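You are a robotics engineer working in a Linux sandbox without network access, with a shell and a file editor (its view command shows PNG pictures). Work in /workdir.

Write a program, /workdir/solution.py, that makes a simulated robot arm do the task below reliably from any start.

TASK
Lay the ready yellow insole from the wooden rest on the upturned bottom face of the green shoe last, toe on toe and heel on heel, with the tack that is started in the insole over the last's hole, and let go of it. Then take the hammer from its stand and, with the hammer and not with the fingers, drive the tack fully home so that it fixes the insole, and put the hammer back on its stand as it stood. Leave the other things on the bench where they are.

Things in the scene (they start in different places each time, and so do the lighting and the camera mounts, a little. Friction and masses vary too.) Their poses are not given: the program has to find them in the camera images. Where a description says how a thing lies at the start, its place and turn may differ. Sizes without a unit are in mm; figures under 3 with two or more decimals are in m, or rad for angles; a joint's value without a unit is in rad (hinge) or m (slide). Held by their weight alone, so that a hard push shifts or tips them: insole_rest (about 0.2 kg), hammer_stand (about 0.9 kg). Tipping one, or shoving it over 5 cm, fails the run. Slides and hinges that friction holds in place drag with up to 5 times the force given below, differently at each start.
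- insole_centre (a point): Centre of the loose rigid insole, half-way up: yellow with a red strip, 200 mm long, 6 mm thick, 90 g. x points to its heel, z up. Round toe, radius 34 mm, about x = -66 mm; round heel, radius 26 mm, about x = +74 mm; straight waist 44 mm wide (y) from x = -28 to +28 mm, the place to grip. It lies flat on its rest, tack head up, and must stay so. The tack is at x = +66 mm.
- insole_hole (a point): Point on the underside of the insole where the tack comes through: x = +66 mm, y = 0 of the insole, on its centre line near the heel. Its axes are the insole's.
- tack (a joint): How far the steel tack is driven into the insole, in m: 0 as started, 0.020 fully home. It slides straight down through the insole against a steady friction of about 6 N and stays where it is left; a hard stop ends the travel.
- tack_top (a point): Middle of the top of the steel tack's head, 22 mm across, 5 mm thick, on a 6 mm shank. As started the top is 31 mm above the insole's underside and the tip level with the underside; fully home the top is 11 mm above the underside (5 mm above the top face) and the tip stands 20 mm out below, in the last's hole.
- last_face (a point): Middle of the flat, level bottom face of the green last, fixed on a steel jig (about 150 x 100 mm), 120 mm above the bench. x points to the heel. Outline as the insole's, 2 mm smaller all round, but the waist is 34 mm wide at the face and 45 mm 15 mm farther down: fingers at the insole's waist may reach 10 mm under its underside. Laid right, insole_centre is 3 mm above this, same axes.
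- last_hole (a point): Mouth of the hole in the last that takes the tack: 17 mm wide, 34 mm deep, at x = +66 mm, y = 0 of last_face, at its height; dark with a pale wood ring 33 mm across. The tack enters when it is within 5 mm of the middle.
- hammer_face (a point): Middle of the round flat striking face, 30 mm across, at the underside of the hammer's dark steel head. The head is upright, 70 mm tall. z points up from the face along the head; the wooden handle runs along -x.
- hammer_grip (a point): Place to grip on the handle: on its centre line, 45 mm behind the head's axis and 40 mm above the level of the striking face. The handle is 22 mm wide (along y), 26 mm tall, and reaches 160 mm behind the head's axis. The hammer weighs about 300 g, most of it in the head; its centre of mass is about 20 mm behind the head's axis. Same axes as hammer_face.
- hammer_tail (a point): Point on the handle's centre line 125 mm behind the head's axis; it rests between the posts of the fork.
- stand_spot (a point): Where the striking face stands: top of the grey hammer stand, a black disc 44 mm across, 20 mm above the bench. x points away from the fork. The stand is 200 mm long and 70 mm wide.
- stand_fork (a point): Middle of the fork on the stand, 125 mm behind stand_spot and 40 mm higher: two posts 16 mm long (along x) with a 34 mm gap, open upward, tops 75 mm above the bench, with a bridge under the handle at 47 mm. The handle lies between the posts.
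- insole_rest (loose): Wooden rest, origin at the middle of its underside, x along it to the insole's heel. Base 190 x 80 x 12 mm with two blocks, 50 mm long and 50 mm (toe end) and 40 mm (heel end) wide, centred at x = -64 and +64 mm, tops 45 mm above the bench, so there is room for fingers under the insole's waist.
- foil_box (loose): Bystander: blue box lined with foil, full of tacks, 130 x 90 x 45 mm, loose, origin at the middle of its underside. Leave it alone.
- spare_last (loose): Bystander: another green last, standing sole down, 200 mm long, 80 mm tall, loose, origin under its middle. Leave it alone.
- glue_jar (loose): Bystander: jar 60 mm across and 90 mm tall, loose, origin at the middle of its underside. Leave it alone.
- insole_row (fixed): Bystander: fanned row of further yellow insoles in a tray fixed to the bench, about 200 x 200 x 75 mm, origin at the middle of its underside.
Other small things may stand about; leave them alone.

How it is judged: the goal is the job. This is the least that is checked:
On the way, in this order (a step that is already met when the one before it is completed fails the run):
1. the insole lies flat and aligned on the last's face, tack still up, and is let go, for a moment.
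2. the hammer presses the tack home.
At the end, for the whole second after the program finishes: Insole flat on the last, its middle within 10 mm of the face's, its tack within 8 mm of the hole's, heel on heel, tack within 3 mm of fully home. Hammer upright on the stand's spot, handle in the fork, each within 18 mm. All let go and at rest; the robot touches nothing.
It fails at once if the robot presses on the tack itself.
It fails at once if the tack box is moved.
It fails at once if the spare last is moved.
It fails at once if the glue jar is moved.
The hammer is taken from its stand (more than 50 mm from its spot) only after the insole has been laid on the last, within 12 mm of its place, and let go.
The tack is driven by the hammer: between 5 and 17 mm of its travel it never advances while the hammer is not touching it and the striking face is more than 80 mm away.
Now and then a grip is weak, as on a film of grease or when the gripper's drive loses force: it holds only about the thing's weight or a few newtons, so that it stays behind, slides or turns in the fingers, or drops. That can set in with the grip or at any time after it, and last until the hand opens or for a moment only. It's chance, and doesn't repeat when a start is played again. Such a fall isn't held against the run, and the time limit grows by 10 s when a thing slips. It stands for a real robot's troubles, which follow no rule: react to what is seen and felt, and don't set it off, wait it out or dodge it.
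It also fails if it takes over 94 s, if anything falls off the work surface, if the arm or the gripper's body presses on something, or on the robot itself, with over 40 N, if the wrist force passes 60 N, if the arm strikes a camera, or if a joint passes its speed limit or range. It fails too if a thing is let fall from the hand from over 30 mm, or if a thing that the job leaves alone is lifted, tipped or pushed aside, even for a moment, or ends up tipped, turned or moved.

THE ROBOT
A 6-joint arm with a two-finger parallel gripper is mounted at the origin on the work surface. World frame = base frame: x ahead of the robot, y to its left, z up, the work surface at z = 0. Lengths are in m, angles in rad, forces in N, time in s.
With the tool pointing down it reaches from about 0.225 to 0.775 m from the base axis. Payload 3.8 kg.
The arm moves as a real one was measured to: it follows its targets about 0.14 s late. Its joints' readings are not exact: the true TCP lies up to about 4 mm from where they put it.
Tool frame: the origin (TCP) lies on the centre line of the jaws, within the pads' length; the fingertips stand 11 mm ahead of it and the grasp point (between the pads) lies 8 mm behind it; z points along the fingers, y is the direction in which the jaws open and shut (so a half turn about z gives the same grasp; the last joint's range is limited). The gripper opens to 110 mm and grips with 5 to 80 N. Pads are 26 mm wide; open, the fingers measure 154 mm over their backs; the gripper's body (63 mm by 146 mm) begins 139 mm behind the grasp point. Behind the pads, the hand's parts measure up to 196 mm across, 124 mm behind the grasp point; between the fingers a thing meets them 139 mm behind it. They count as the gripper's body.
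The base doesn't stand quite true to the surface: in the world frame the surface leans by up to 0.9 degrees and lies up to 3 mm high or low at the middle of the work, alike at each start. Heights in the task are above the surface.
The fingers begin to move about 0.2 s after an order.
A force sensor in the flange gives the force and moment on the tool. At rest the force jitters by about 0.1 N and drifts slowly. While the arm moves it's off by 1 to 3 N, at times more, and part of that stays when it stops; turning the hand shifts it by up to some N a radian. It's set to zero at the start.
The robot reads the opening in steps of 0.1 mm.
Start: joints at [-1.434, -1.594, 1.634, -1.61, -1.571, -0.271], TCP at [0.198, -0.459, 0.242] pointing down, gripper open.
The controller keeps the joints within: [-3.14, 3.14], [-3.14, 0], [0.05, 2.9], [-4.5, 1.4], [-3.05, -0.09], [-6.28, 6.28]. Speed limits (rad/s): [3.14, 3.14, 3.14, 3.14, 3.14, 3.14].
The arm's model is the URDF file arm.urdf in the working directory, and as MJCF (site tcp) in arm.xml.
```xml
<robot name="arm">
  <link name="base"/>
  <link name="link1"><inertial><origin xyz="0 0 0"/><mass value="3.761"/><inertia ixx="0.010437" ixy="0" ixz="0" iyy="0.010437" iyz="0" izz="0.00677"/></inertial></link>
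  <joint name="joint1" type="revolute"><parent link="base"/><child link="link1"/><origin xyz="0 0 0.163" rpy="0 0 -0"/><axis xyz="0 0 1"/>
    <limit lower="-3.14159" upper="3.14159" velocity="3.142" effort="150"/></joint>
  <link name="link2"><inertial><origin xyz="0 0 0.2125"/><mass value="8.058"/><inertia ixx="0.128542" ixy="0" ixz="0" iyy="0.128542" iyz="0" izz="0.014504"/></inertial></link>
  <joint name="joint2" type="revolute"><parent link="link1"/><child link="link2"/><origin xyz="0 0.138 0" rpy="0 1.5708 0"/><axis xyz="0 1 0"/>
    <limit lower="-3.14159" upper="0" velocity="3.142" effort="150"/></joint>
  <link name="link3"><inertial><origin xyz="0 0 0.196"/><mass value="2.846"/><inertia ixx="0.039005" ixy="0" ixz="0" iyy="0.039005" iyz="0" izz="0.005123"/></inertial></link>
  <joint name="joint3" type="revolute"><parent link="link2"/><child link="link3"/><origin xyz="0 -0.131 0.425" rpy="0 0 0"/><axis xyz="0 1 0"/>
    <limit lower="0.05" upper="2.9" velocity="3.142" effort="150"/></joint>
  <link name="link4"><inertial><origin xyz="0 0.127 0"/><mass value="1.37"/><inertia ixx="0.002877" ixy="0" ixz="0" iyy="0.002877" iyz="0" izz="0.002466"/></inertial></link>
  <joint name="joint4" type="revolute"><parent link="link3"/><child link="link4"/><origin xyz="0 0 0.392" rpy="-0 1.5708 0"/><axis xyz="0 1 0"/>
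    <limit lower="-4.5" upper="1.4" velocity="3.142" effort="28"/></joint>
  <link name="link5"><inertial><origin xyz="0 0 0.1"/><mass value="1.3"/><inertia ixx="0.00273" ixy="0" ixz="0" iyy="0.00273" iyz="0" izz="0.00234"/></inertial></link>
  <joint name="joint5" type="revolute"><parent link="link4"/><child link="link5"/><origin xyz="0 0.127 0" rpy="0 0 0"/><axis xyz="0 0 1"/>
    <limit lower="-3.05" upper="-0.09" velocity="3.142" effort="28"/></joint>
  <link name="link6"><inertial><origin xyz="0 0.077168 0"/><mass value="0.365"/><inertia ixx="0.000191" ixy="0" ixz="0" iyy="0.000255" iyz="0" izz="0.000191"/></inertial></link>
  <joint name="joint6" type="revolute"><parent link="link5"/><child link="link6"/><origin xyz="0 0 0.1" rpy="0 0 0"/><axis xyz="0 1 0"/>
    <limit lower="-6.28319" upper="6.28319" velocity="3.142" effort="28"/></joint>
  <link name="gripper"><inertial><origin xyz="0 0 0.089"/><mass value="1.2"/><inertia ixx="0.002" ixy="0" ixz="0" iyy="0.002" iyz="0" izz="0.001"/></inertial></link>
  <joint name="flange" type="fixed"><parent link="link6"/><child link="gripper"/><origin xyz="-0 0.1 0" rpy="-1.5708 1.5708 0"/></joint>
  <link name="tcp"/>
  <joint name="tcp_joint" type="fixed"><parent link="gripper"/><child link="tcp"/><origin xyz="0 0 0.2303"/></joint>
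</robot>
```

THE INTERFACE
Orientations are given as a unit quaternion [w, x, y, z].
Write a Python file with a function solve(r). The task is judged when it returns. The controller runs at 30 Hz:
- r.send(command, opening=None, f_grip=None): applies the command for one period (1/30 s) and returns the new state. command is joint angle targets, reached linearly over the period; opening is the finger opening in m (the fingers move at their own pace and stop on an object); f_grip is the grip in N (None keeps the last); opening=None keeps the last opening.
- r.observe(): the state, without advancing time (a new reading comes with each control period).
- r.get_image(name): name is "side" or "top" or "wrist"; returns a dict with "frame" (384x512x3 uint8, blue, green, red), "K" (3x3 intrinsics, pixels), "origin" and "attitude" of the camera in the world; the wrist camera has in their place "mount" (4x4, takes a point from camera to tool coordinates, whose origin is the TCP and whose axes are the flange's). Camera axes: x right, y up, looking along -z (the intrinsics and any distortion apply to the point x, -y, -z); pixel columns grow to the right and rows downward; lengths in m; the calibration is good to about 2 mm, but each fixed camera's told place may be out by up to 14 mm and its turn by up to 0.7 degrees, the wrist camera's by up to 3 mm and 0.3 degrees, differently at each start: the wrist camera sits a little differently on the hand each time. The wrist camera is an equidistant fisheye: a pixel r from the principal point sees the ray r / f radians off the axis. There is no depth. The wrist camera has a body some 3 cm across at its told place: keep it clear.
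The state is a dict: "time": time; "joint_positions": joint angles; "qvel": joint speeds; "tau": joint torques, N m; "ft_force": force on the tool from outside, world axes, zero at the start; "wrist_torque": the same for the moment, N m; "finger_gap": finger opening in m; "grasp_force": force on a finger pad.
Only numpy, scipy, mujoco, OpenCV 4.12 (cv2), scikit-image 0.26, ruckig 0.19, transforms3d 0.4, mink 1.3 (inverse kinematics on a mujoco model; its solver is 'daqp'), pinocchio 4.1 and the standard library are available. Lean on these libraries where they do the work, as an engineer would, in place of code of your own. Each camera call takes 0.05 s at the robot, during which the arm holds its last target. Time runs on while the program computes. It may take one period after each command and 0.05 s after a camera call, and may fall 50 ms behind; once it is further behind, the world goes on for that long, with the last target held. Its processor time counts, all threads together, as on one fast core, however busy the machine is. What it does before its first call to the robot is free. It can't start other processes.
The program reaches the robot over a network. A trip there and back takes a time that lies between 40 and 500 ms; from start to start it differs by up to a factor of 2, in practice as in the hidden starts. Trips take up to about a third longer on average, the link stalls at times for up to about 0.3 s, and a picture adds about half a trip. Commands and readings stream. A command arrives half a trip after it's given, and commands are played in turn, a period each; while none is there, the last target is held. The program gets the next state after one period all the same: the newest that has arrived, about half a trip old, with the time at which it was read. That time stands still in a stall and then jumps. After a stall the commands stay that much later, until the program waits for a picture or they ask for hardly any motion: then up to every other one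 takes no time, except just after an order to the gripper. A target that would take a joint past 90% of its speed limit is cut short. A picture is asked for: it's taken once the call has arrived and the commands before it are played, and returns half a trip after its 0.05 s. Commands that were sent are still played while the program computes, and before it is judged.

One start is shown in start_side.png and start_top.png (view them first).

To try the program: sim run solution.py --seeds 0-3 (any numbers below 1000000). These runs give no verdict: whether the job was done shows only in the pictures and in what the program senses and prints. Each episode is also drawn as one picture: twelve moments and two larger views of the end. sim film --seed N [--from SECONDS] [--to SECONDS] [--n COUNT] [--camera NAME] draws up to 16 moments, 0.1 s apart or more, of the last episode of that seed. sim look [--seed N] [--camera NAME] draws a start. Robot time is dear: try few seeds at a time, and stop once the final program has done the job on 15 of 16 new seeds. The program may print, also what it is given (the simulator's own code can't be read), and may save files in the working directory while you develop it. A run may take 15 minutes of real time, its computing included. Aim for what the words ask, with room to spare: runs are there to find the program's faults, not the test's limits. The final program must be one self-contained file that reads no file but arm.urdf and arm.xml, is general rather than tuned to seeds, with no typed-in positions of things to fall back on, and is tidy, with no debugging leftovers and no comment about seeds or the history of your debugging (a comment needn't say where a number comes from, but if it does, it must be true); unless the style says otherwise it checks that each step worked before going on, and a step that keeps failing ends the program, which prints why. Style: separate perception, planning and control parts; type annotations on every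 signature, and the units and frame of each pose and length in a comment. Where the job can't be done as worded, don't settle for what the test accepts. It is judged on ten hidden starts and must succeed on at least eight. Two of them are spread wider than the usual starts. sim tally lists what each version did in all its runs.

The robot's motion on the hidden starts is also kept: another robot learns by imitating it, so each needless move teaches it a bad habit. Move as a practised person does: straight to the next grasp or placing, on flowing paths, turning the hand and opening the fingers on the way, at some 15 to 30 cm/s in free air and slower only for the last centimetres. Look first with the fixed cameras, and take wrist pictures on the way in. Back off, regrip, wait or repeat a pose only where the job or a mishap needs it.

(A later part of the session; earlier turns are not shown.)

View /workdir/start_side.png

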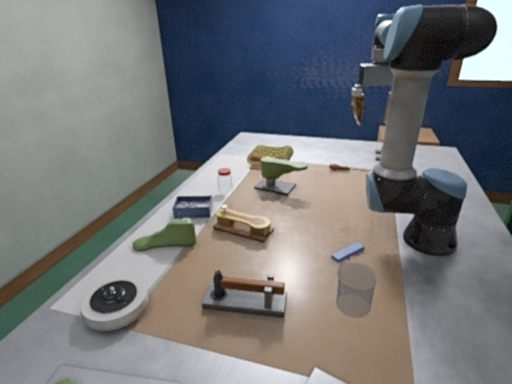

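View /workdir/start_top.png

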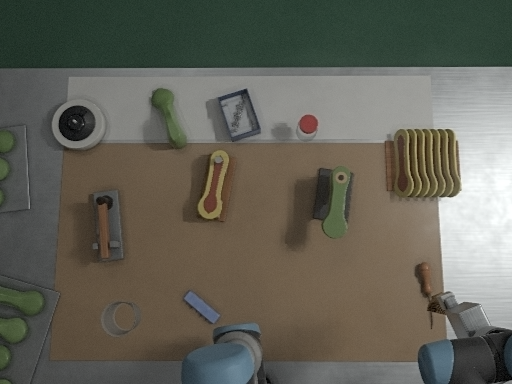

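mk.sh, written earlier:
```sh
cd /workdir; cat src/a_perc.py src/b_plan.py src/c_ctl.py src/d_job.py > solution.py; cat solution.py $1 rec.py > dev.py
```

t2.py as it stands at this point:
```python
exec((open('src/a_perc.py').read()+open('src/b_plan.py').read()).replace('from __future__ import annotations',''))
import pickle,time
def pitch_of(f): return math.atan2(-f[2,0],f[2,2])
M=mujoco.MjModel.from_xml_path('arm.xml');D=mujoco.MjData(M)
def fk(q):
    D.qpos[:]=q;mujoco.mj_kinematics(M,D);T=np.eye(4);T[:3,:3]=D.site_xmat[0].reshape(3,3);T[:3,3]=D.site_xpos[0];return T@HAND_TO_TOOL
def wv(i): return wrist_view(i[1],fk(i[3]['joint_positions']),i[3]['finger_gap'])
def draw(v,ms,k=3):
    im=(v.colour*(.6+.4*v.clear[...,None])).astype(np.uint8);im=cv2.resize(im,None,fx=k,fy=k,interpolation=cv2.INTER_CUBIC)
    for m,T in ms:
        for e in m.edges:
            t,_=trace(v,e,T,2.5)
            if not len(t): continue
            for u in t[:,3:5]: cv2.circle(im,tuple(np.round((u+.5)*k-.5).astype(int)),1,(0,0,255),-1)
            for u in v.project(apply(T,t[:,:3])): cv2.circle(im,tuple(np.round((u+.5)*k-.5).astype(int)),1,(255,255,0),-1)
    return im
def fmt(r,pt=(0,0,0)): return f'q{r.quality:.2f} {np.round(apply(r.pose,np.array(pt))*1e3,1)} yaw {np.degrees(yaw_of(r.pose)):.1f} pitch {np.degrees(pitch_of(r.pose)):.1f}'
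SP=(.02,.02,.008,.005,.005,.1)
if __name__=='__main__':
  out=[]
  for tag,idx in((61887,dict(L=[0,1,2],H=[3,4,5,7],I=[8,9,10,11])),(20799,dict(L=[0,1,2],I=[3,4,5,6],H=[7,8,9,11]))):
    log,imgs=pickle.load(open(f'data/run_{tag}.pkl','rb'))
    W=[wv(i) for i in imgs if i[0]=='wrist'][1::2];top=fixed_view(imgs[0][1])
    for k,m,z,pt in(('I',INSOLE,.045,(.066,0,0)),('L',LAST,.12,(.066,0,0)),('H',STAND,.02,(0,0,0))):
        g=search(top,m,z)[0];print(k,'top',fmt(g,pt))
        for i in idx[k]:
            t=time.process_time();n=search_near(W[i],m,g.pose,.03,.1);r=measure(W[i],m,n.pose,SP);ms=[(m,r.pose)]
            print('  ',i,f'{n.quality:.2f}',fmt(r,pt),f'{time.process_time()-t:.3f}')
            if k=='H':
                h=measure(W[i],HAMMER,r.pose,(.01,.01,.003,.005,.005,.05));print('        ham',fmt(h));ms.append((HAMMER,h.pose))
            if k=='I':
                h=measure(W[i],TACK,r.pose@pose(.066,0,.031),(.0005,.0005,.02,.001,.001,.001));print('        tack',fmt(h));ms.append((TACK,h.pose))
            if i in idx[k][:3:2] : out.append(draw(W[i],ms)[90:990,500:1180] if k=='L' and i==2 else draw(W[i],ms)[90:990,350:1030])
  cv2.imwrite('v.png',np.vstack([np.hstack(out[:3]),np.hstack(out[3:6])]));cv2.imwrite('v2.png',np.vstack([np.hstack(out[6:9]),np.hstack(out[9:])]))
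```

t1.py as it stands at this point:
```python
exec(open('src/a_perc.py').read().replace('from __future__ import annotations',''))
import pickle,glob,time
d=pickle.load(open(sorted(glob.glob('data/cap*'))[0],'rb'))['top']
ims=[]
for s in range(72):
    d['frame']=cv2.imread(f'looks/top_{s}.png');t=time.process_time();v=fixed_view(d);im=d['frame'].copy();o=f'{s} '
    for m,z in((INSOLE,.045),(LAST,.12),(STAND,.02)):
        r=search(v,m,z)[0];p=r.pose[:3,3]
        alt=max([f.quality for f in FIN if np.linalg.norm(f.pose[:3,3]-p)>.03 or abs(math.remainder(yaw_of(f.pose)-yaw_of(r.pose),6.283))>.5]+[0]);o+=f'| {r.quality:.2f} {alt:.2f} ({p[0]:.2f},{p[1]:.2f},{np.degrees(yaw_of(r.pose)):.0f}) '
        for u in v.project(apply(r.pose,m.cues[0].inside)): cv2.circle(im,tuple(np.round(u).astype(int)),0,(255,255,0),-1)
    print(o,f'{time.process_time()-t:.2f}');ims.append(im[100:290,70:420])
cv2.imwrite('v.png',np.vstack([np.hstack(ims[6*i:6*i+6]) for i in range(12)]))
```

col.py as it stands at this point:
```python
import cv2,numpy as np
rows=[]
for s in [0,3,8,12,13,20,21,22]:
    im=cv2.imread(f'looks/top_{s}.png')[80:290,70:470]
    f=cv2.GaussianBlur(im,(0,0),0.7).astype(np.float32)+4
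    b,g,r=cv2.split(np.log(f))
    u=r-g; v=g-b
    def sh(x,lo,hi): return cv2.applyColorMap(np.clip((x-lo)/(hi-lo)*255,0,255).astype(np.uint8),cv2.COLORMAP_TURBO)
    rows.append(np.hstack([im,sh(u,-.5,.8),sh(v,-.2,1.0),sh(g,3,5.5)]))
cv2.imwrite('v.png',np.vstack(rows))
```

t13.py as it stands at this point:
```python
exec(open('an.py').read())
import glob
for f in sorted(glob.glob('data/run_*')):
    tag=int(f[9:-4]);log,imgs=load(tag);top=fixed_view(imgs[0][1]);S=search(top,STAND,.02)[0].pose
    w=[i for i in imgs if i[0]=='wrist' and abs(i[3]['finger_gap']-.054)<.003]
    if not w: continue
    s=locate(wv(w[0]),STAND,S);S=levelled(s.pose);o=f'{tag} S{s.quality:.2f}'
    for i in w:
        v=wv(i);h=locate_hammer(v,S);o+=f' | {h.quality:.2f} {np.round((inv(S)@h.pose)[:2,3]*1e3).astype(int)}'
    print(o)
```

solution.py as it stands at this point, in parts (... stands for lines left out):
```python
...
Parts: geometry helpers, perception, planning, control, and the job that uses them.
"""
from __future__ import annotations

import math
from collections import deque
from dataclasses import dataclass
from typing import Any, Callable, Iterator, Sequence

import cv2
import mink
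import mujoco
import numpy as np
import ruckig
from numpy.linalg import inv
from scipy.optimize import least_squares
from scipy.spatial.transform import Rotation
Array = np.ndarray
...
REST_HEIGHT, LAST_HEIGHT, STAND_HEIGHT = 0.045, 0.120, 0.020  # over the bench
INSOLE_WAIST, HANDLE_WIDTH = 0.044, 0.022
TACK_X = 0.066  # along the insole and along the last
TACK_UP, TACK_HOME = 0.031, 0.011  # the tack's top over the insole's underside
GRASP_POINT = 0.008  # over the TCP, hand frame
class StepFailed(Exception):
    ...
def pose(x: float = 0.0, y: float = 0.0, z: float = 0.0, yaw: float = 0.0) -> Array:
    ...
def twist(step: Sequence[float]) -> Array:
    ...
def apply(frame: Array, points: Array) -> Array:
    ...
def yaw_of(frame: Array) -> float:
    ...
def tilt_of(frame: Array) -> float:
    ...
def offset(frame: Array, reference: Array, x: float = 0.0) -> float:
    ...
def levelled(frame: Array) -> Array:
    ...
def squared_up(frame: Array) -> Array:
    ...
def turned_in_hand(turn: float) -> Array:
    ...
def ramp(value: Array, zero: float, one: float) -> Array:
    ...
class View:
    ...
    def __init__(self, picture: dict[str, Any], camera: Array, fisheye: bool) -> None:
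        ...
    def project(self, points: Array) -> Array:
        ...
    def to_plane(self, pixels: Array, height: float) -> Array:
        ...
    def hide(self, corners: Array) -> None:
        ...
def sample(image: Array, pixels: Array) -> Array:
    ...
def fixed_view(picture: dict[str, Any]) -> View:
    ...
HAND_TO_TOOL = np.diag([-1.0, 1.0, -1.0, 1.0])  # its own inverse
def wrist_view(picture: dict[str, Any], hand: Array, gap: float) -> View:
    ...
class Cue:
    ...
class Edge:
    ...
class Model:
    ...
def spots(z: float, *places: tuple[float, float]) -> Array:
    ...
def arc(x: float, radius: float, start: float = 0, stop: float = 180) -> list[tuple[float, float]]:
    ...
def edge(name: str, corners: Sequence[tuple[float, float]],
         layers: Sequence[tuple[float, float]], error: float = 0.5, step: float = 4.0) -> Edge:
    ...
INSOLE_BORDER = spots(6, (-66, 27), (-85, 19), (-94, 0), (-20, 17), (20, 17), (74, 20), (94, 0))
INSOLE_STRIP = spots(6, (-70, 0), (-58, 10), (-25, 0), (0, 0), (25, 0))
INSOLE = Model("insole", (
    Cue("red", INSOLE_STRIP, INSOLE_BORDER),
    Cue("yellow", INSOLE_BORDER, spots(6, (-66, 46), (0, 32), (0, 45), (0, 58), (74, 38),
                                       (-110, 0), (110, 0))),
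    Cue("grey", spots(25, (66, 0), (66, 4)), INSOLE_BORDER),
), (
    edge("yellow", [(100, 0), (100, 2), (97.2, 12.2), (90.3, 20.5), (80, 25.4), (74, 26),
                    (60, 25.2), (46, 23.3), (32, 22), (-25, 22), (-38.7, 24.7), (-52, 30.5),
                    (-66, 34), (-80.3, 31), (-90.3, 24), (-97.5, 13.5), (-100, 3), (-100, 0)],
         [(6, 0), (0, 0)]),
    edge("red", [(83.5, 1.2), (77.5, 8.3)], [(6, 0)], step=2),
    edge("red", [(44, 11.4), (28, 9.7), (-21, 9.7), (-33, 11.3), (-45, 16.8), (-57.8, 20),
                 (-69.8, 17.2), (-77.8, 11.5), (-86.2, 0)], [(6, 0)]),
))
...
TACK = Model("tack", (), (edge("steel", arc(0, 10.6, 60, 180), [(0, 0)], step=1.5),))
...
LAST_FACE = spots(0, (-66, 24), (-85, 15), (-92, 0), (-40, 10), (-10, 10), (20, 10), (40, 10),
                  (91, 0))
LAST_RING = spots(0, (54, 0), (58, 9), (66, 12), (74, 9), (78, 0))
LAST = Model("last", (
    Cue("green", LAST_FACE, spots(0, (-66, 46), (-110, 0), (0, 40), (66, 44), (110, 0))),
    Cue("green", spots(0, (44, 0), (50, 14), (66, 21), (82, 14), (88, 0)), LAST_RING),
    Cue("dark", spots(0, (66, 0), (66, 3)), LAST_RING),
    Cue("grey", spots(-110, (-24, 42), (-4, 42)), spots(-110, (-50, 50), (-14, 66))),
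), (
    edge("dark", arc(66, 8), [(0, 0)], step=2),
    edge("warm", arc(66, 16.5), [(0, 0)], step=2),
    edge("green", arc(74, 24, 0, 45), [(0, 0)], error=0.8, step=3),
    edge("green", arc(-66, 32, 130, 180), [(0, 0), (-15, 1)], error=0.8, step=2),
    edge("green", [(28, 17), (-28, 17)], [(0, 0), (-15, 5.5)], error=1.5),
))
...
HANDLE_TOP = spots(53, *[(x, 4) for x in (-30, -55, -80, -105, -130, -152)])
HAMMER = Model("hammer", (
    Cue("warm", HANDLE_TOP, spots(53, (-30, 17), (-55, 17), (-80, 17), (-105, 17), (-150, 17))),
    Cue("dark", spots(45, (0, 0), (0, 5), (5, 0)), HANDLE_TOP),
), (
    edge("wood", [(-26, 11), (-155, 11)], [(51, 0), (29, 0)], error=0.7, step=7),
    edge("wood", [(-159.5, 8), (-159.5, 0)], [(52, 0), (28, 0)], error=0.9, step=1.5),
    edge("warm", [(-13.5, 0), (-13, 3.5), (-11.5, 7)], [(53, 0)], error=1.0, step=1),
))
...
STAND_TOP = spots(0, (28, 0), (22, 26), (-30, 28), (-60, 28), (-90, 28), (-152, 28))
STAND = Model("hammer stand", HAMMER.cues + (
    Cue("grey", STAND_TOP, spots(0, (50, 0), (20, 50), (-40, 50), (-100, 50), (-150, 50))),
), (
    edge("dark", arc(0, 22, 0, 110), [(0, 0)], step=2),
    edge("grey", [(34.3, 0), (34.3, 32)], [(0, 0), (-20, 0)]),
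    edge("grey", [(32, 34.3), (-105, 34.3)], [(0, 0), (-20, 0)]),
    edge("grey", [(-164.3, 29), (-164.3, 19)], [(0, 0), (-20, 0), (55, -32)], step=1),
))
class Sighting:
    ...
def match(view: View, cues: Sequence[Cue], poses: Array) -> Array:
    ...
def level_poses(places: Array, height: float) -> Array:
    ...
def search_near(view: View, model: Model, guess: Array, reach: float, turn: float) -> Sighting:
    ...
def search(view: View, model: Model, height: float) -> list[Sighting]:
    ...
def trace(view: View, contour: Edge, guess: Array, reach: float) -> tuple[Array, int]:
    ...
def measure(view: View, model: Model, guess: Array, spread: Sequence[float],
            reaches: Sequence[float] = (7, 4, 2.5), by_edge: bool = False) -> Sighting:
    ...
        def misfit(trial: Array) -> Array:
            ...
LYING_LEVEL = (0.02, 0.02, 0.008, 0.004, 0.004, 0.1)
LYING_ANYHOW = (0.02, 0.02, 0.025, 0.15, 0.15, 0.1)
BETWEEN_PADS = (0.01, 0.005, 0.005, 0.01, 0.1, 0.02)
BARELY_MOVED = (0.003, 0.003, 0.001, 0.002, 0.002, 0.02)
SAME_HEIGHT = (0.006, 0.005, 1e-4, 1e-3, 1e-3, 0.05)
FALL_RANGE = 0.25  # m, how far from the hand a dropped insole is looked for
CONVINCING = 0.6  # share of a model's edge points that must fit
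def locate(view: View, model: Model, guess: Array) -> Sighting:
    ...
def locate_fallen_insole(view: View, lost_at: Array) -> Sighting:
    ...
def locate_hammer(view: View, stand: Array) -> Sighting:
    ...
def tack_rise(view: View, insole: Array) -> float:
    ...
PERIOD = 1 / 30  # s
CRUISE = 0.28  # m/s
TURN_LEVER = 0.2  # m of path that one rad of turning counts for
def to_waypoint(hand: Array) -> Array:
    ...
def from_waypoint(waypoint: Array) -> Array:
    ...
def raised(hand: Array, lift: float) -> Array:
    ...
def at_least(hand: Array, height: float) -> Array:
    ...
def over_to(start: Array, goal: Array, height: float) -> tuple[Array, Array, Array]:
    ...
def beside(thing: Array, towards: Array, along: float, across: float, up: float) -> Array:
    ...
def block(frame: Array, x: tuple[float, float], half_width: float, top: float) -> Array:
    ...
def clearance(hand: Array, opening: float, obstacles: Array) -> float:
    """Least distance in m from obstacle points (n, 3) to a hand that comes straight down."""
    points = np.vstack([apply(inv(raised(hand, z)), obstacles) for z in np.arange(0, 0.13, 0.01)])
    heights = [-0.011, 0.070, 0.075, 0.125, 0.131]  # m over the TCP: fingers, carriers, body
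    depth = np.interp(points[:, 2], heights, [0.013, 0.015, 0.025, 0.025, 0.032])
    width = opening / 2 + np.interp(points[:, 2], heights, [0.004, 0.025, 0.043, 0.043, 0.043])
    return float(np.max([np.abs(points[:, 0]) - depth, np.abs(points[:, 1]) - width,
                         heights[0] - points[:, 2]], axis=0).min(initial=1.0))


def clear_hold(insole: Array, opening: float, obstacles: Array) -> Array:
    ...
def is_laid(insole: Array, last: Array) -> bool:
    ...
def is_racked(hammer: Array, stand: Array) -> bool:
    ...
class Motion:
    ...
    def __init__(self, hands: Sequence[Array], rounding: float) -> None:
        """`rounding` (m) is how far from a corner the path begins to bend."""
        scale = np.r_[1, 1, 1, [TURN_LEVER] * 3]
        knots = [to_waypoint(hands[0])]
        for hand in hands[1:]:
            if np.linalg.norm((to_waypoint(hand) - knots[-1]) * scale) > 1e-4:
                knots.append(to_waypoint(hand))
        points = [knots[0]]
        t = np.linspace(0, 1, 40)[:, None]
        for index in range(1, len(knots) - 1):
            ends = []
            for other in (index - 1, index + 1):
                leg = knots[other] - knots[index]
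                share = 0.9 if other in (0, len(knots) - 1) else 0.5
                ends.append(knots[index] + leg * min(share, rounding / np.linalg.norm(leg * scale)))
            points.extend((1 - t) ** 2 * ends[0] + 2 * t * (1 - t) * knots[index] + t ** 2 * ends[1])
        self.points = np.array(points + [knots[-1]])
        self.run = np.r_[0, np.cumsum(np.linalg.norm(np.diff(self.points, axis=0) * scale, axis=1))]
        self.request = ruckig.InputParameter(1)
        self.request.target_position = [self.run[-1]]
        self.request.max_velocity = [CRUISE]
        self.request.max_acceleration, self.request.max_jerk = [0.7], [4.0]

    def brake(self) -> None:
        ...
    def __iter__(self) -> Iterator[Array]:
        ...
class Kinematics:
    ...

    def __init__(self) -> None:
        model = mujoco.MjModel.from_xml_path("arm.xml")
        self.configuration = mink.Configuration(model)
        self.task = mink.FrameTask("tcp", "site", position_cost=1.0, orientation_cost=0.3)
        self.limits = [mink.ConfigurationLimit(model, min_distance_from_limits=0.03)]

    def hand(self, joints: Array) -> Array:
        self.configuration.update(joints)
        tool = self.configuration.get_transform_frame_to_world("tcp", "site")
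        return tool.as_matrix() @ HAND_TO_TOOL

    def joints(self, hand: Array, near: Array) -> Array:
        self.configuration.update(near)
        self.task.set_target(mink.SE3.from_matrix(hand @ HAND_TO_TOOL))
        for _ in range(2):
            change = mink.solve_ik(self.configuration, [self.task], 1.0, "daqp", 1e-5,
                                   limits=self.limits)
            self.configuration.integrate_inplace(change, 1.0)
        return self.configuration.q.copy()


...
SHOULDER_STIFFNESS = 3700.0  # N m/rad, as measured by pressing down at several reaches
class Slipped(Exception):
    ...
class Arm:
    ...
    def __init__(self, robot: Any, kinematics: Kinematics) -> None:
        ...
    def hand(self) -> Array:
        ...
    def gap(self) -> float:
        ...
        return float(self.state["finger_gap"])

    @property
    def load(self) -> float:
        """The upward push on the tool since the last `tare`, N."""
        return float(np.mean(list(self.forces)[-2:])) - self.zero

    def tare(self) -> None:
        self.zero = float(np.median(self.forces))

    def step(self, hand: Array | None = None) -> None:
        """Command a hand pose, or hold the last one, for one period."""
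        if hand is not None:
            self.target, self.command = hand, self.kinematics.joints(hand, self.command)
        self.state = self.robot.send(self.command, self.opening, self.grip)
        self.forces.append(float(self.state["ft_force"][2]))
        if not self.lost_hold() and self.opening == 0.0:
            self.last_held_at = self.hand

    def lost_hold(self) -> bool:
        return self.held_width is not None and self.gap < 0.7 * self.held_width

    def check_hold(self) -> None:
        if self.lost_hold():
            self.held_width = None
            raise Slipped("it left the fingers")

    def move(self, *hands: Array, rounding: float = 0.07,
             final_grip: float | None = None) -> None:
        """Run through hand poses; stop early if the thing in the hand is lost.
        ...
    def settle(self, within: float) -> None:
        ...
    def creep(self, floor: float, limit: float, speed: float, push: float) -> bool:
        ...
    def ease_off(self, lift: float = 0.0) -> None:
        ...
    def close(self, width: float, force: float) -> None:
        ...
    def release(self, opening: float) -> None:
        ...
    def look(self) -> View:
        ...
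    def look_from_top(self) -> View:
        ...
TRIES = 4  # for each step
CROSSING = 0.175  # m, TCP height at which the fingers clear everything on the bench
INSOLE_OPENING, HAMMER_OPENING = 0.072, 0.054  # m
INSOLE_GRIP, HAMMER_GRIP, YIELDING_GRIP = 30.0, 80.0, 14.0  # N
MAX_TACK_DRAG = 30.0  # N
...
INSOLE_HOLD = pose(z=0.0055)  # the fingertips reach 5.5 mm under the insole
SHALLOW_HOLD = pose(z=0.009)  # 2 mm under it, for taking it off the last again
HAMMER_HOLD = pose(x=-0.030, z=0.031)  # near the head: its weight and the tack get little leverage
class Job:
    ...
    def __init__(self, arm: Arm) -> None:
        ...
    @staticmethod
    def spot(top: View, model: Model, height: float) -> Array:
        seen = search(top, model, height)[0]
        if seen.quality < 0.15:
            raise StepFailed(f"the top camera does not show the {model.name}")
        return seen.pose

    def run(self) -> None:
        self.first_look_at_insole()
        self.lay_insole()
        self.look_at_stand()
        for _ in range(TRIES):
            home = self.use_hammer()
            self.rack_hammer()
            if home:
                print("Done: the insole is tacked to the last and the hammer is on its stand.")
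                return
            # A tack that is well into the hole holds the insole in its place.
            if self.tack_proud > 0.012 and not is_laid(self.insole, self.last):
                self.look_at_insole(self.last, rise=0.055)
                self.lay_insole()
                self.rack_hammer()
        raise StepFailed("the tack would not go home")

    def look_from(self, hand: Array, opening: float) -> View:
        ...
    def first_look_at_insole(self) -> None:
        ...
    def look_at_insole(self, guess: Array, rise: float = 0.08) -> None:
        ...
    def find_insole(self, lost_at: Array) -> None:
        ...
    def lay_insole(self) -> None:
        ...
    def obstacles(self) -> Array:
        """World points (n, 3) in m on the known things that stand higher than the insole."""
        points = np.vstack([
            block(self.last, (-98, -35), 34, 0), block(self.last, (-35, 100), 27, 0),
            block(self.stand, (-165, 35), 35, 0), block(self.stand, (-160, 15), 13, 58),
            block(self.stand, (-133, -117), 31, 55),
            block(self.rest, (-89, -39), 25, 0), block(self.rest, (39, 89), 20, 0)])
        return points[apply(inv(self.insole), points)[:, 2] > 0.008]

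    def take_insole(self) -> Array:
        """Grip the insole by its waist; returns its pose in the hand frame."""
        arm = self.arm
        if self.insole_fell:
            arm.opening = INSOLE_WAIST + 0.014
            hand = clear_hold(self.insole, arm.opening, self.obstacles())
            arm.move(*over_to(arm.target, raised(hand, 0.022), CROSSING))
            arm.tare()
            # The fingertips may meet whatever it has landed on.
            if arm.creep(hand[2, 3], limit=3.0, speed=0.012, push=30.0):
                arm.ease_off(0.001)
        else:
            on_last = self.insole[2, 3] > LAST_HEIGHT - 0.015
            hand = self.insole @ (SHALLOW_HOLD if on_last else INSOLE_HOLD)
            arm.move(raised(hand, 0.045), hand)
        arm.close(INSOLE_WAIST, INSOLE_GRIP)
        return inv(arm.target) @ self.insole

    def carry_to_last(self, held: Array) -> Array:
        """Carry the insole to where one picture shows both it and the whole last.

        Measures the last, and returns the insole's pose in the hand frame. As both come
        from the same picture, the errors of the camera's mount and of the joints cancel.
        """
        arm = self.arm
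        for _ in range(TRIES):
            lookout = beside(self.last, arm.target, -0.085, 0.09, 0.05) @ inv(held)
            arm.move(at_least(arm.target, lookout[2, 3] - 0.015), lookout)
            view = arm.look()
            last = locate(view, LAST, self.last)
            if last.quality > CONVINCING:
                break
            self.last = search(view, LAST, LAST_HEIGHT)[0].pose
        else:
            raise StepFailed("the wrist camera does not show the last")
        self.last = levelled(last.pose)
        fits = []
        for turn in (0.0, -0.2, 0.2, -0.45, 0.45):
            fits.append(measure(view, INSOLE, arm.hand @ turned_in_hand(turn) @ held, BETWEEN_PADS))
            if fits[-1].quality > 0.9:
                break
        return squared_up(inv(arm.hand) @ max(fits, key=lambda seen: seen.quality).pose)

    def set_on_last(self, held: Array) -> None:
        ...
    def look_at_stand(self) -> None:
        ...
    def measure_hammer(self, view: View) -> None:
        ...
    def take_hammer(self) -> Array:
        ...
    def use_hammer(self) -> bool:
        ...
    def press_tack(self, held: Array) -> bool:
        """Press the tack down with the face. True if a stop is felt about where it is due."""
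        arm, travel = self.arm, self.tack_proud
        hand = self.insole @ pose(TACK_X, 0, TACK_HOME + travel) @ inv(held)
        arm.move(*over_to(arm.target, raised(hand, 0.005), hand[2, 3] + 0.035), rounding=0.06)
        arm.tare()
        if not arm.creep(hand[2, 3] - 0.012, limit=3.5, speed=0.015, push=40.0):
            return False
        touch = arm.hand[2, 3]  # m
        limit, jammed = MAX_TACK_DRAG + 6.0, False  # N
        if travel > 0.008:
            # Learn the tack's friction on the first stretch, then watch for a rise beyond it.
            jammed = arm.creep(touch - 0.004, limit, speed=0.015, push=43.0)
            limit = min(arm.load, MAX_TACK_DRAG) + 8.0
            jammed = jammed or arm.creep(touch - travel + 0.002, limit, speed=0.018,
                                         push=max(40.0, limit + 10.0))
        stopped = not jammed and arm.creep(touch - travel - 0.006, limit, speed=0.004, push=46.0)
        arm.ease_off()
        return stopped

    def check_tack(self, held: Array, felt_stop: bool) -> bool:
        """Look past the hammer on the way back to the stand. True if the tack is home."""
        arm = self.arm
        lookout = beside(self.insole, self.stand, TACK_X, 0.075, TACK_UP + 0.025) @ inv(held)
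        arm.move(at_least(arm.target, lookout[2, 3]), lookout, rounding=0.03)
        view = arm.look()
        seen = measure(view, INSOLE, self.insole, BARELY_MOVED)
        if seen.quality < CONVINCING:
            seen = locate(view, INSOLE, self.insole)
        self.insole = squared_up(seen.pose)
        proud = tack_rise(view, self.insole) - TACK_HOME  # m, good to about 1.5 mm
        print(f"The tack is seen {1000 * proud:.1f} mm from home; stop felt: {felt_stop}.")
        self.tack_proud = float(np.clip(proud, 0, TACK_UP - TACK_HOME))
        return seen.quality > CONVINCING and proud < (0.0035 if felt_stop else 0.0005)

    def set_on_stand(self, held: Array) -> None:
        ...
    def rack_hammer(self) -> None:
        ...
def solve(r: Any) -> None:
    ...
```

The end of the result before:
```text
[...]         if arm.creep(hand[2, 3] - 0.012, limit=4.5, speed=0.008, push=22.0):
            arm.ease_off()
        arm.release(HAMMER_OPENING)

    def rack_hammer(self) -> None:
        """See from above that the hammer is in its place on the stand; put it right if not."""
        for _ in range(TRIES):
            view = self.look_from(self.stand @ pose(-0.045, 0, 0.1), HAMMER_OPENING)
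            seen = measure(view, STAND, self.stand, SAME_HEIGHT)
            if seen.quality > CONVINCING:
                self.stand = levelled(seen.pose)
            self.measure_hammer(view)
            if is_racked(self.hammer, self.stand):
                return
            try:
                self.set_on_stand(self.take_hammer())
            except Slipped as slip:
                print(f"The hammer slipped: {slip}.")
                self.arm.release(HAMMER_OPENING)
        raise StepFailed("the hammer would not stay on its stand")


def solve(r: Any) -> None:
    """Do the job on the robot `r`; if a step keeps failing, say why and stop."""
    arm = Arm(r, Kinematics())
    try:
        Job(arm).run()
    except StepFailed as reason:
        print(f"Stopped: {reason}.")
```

```bash
cd /workdir; python - <<'E'
p='src/d_job.py';s=open(p).read()
a=s.index("        arm, travel = self.arm, self.tack_proud");b=s.index("        if travel > 0.008")
s=s[:a]+'''        arm = self.arm
        home = self.insole @ pose(TACK_X, 0, TACK_HOME) @ inv(held)  # hand pose, tack home
        above = raised(home, self.tack_proud + 0.005)
        arm.move(*over_to(arm.target, above, home[2, 3] + 0.055), rounding=0.06)
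        arm.tare()
        if not arm.creep(home[2, 3] - 0.006, limit=3.5, speed=0.015, push=40.0):
            return False
        touch = arm.hand[2, 3]  # m, world z
        travel = min(self.tack_proud, touch - home[2, 3] + 0.005)  # m
        limit, jammed = MAX_TACK_DRAG + 7.0, False  # N
'''+s[b:]
s=s.replace("limit, speed=0.015, push=43.0)","limit, speed=0.015, push=45.0)").replace("good to about 1.5 mm","good to about 2 mm")
s=s.replace('''        seen = search(top, model, height)[0]
        if seen''','''        """A thing's rough pose from the top camera, given its height over the bench (m)."""
        seen = search(top, model, height)[0]
        if seen''')
s=s.replace('''    def run(self) -> None:
''','''    def run(self) -> None:
        """Do the whole job; raises StepFailed if a step keeps failing."""
''')
s=s.replace('''        points = np.vstack([
            block(self.last''','''        points = np.vstack([  # the last's toe and body; the stand, hammer and fork; the rest
            block(self.last''')
open(p,'w').write(s)
p='src/c_ctl.py';s=open(p).read()
s=s.replace('''    def tare(self) -> None:
''','''    def tare(self) -> None:
        """Take the force of the last half second as free of contact."""
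''').replace('''    def lost_hold(self) -> bool:
''','''    def lost_hold(self) -> bool:
        """Whether the fingers have closed past the thing they were holding."""
''').replace('''    def check_hold(self) -> None:
''','''    def check_hold(self) -> None:
        """Raise Slipped if the thing in the hand is gone."""
''')
open(p,'w').write(s)
p='src/b_plan.py';s=open(p).read()
s=s.replace('''    def hand(self, joints: Array) -> Array:
''','''    def hand(self, joints: Array) -> Array:
        """The hand's world pose at these joint angles."""
''').replace('''    def joints(self, hand: Array, near: Array) -> Array:
''','''    def joints(self, hand: Array, near: Array) -> Array:
        """Joint angles for a world pose of the hand that is close to the pose at `near`."""
''')
s=s.replace('''            points.extend((1 - t) ** 2 * ends[0] + 2 * t * (1 - t) * knots[index] + t ** 2 * ends[1])
''','''            corner = knots[index]
            points.extend((1 - t) ** 2 * ends[0] + 2 * t * (1 - t) * corner + t ** 2 * ends[1])
''')
s=s.replace("self.request.max_acceleration, self.request.max_jerk = [0.7], [4.0]","self.request.max_acceleration, self.request.max_jerk = [0.7], [4.0]  # m/s^2, m/s^3")
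open(p,'w').write(s)
p='src/a_perc.py';s=open(p).read().replace("Any, Callable, Iterator","Any, Iterator");open(p,'w').write(s)
E
sh mk.sh; awk 'length>100{print FILENAME": "FNR}' solution.py
for s in $(seq 200 339); do sim look --seed $s --camera top >/dev/null; f=$(ls -t pics/look*|head -1); mv $f looks/top_$s.png; done
cat > t16.py <<'E'
exec(open('an.py').read())
import glob
d=pickle.load(open(sorted(glob.glob('data/cap*'))[0],'rb'))['top'];R={}
for s in list(range(72))+list(range(200,340)):
    d['frame']=cv2.imread(f'looks/top_{s}.png');v=fixed_view(d);P=[]
    for m,z in((INSOLE,.045),(LAST,.12),(STAND,.02)):
        F=search(v,m,z);r=F[0];y=yaw_of(r.pose)
        alt=max([f.quality for f in F if offset(f.pose,r.pose)>.03 or abs(math.remainder(yaw_of(f.pose)-y,6.283))>.5]+[0])
        R.setdefault(m.name,[]).append((s,round(r.quality,2),round(alt/r.quality,2),*r.pose[:2,3].round(2),round(np.degrees(y))));P.append(r.pose)
    R.setdefault('gap',[]).append((round(clearance(P[2]@pose(-.03,0,.031),.054,np.vstack([block(P[1],(-98,-35),34,6),block(P[1],(-35,100),27,6)]))*1e3),round(clearance(P[0]@pose(0,0,.0055),.072,np.vstack([block(P[1],(-98,-35),34,0),block(P[1],(-35,100),27,0)]))*1e3),s))
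g=R.pop('gap');print(sorted(g)[:6],sorted(g,key=lambda t:t[1])[:6])
for k,a in R.items():
    a=np.array(a);np.set_printoptions(suppress=True);print(k,a.min(0),a.max(0));print(a[np.argsort(a[:,1])[:4]]);print(a[np.argsort(-a[:,2])[:4]])
for f in sorted(glob.glob('data/run_*')):
    log,_=load(int(f[9:-4]));F=[l[3]['ft_force'][2] for l in log if l[3]['grasp_force']>70 and l[3]['ft_force'][2]>1]
    if F: print(round(np.median(F)+3),end=' ')
E
python t16.py
```

```text
[(8, 397, 249), (9, 264, 8), (16, 349, 13), (20, 405, 336), (21, 270, 7), (23, 247, 215)] [(90, 13, 324), (167, 38, 18), (173, 38, 211), (324, 39, 22), (176, 40, 24), (341, 40, 299)]
insole [  0.     0.72   0.15   0.36  -0.37 -48.  ] [339.     0.89   0.82   0.67   0.42  50.  ]
[[214.     0.72   0.24   0.43   0.27 -28.  ]
 [294.     0.74   0.82   0.64  -0.1  -23.  ]
 [215.     0.75   0.46   0.53  -0.27  14.  ]
 [ 46.     0.79   0.32   0.49   0.28  10.  ]]
[[294.     0.74   0.82   0.64  -0.1  -23.  ]
 [ 32.     0.79   0.75   0.64  -0.2   29.  ]
 [  9.     0.83   0.72   0.6    0.21  29.  ]
 [  5.     0.85   0.7    0.61   0.03 -10.  ]]
last [  0.     0.31   0.1    0.36  -0.39 -29.  ] [339.     0.86   0.86   0.66   0.42  26.  ]
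[[ 41.     0.31   0.7    0.57  -0.3   14.  ]
 [304.     0.32   0.86   0.44   0.31   2.  ]
 [ 49.     0.4    0.68   0.54   0.27   2.  ]
 [271.     0.42   0.84   0.5    0.37 -15.  ]]
[[304.     0.32   0.86   0.44   0.31   2.  ]
 [271.     0.42   0.84   0.5    0.37 -15.  ]
 [219.     0.45   0.78   0.54  -0.09  23.  ]
 [ 41.     0.31   0.7    0.57  -0.3   14.  ]]
hammer stand [  0.     0.34   0.3    0.42  -0.4  -58.  ] [339.     0.93   0.91   0.72   0.45  52.  ]
[[257.     0.34   0.76   0.64   0.34   0.  ]
 [217.     0.35   0.67   0.65  -0.23   6.  ]
 [ 32.     0.47   0.66   0.53   0.43   7.  ]
 [ 71.     0.5    0.53   0.6    0.32  -5.  ]]
[[284.     0.82   0.91   0.68   0.04   6.  ]
 [227.     0.62   0.86   0.72   0.12  14.  ]
 [324.     0.88   0.85   0.67  -0.15  -2.  ]
 [304.     0.75   0.84   0.66  -0.01 -11.  ]]
12 12 12 12 13 12 6 12 12 12 13 12 12 19 12 12 12 12 12 12 8 12 8 12 12 11
```

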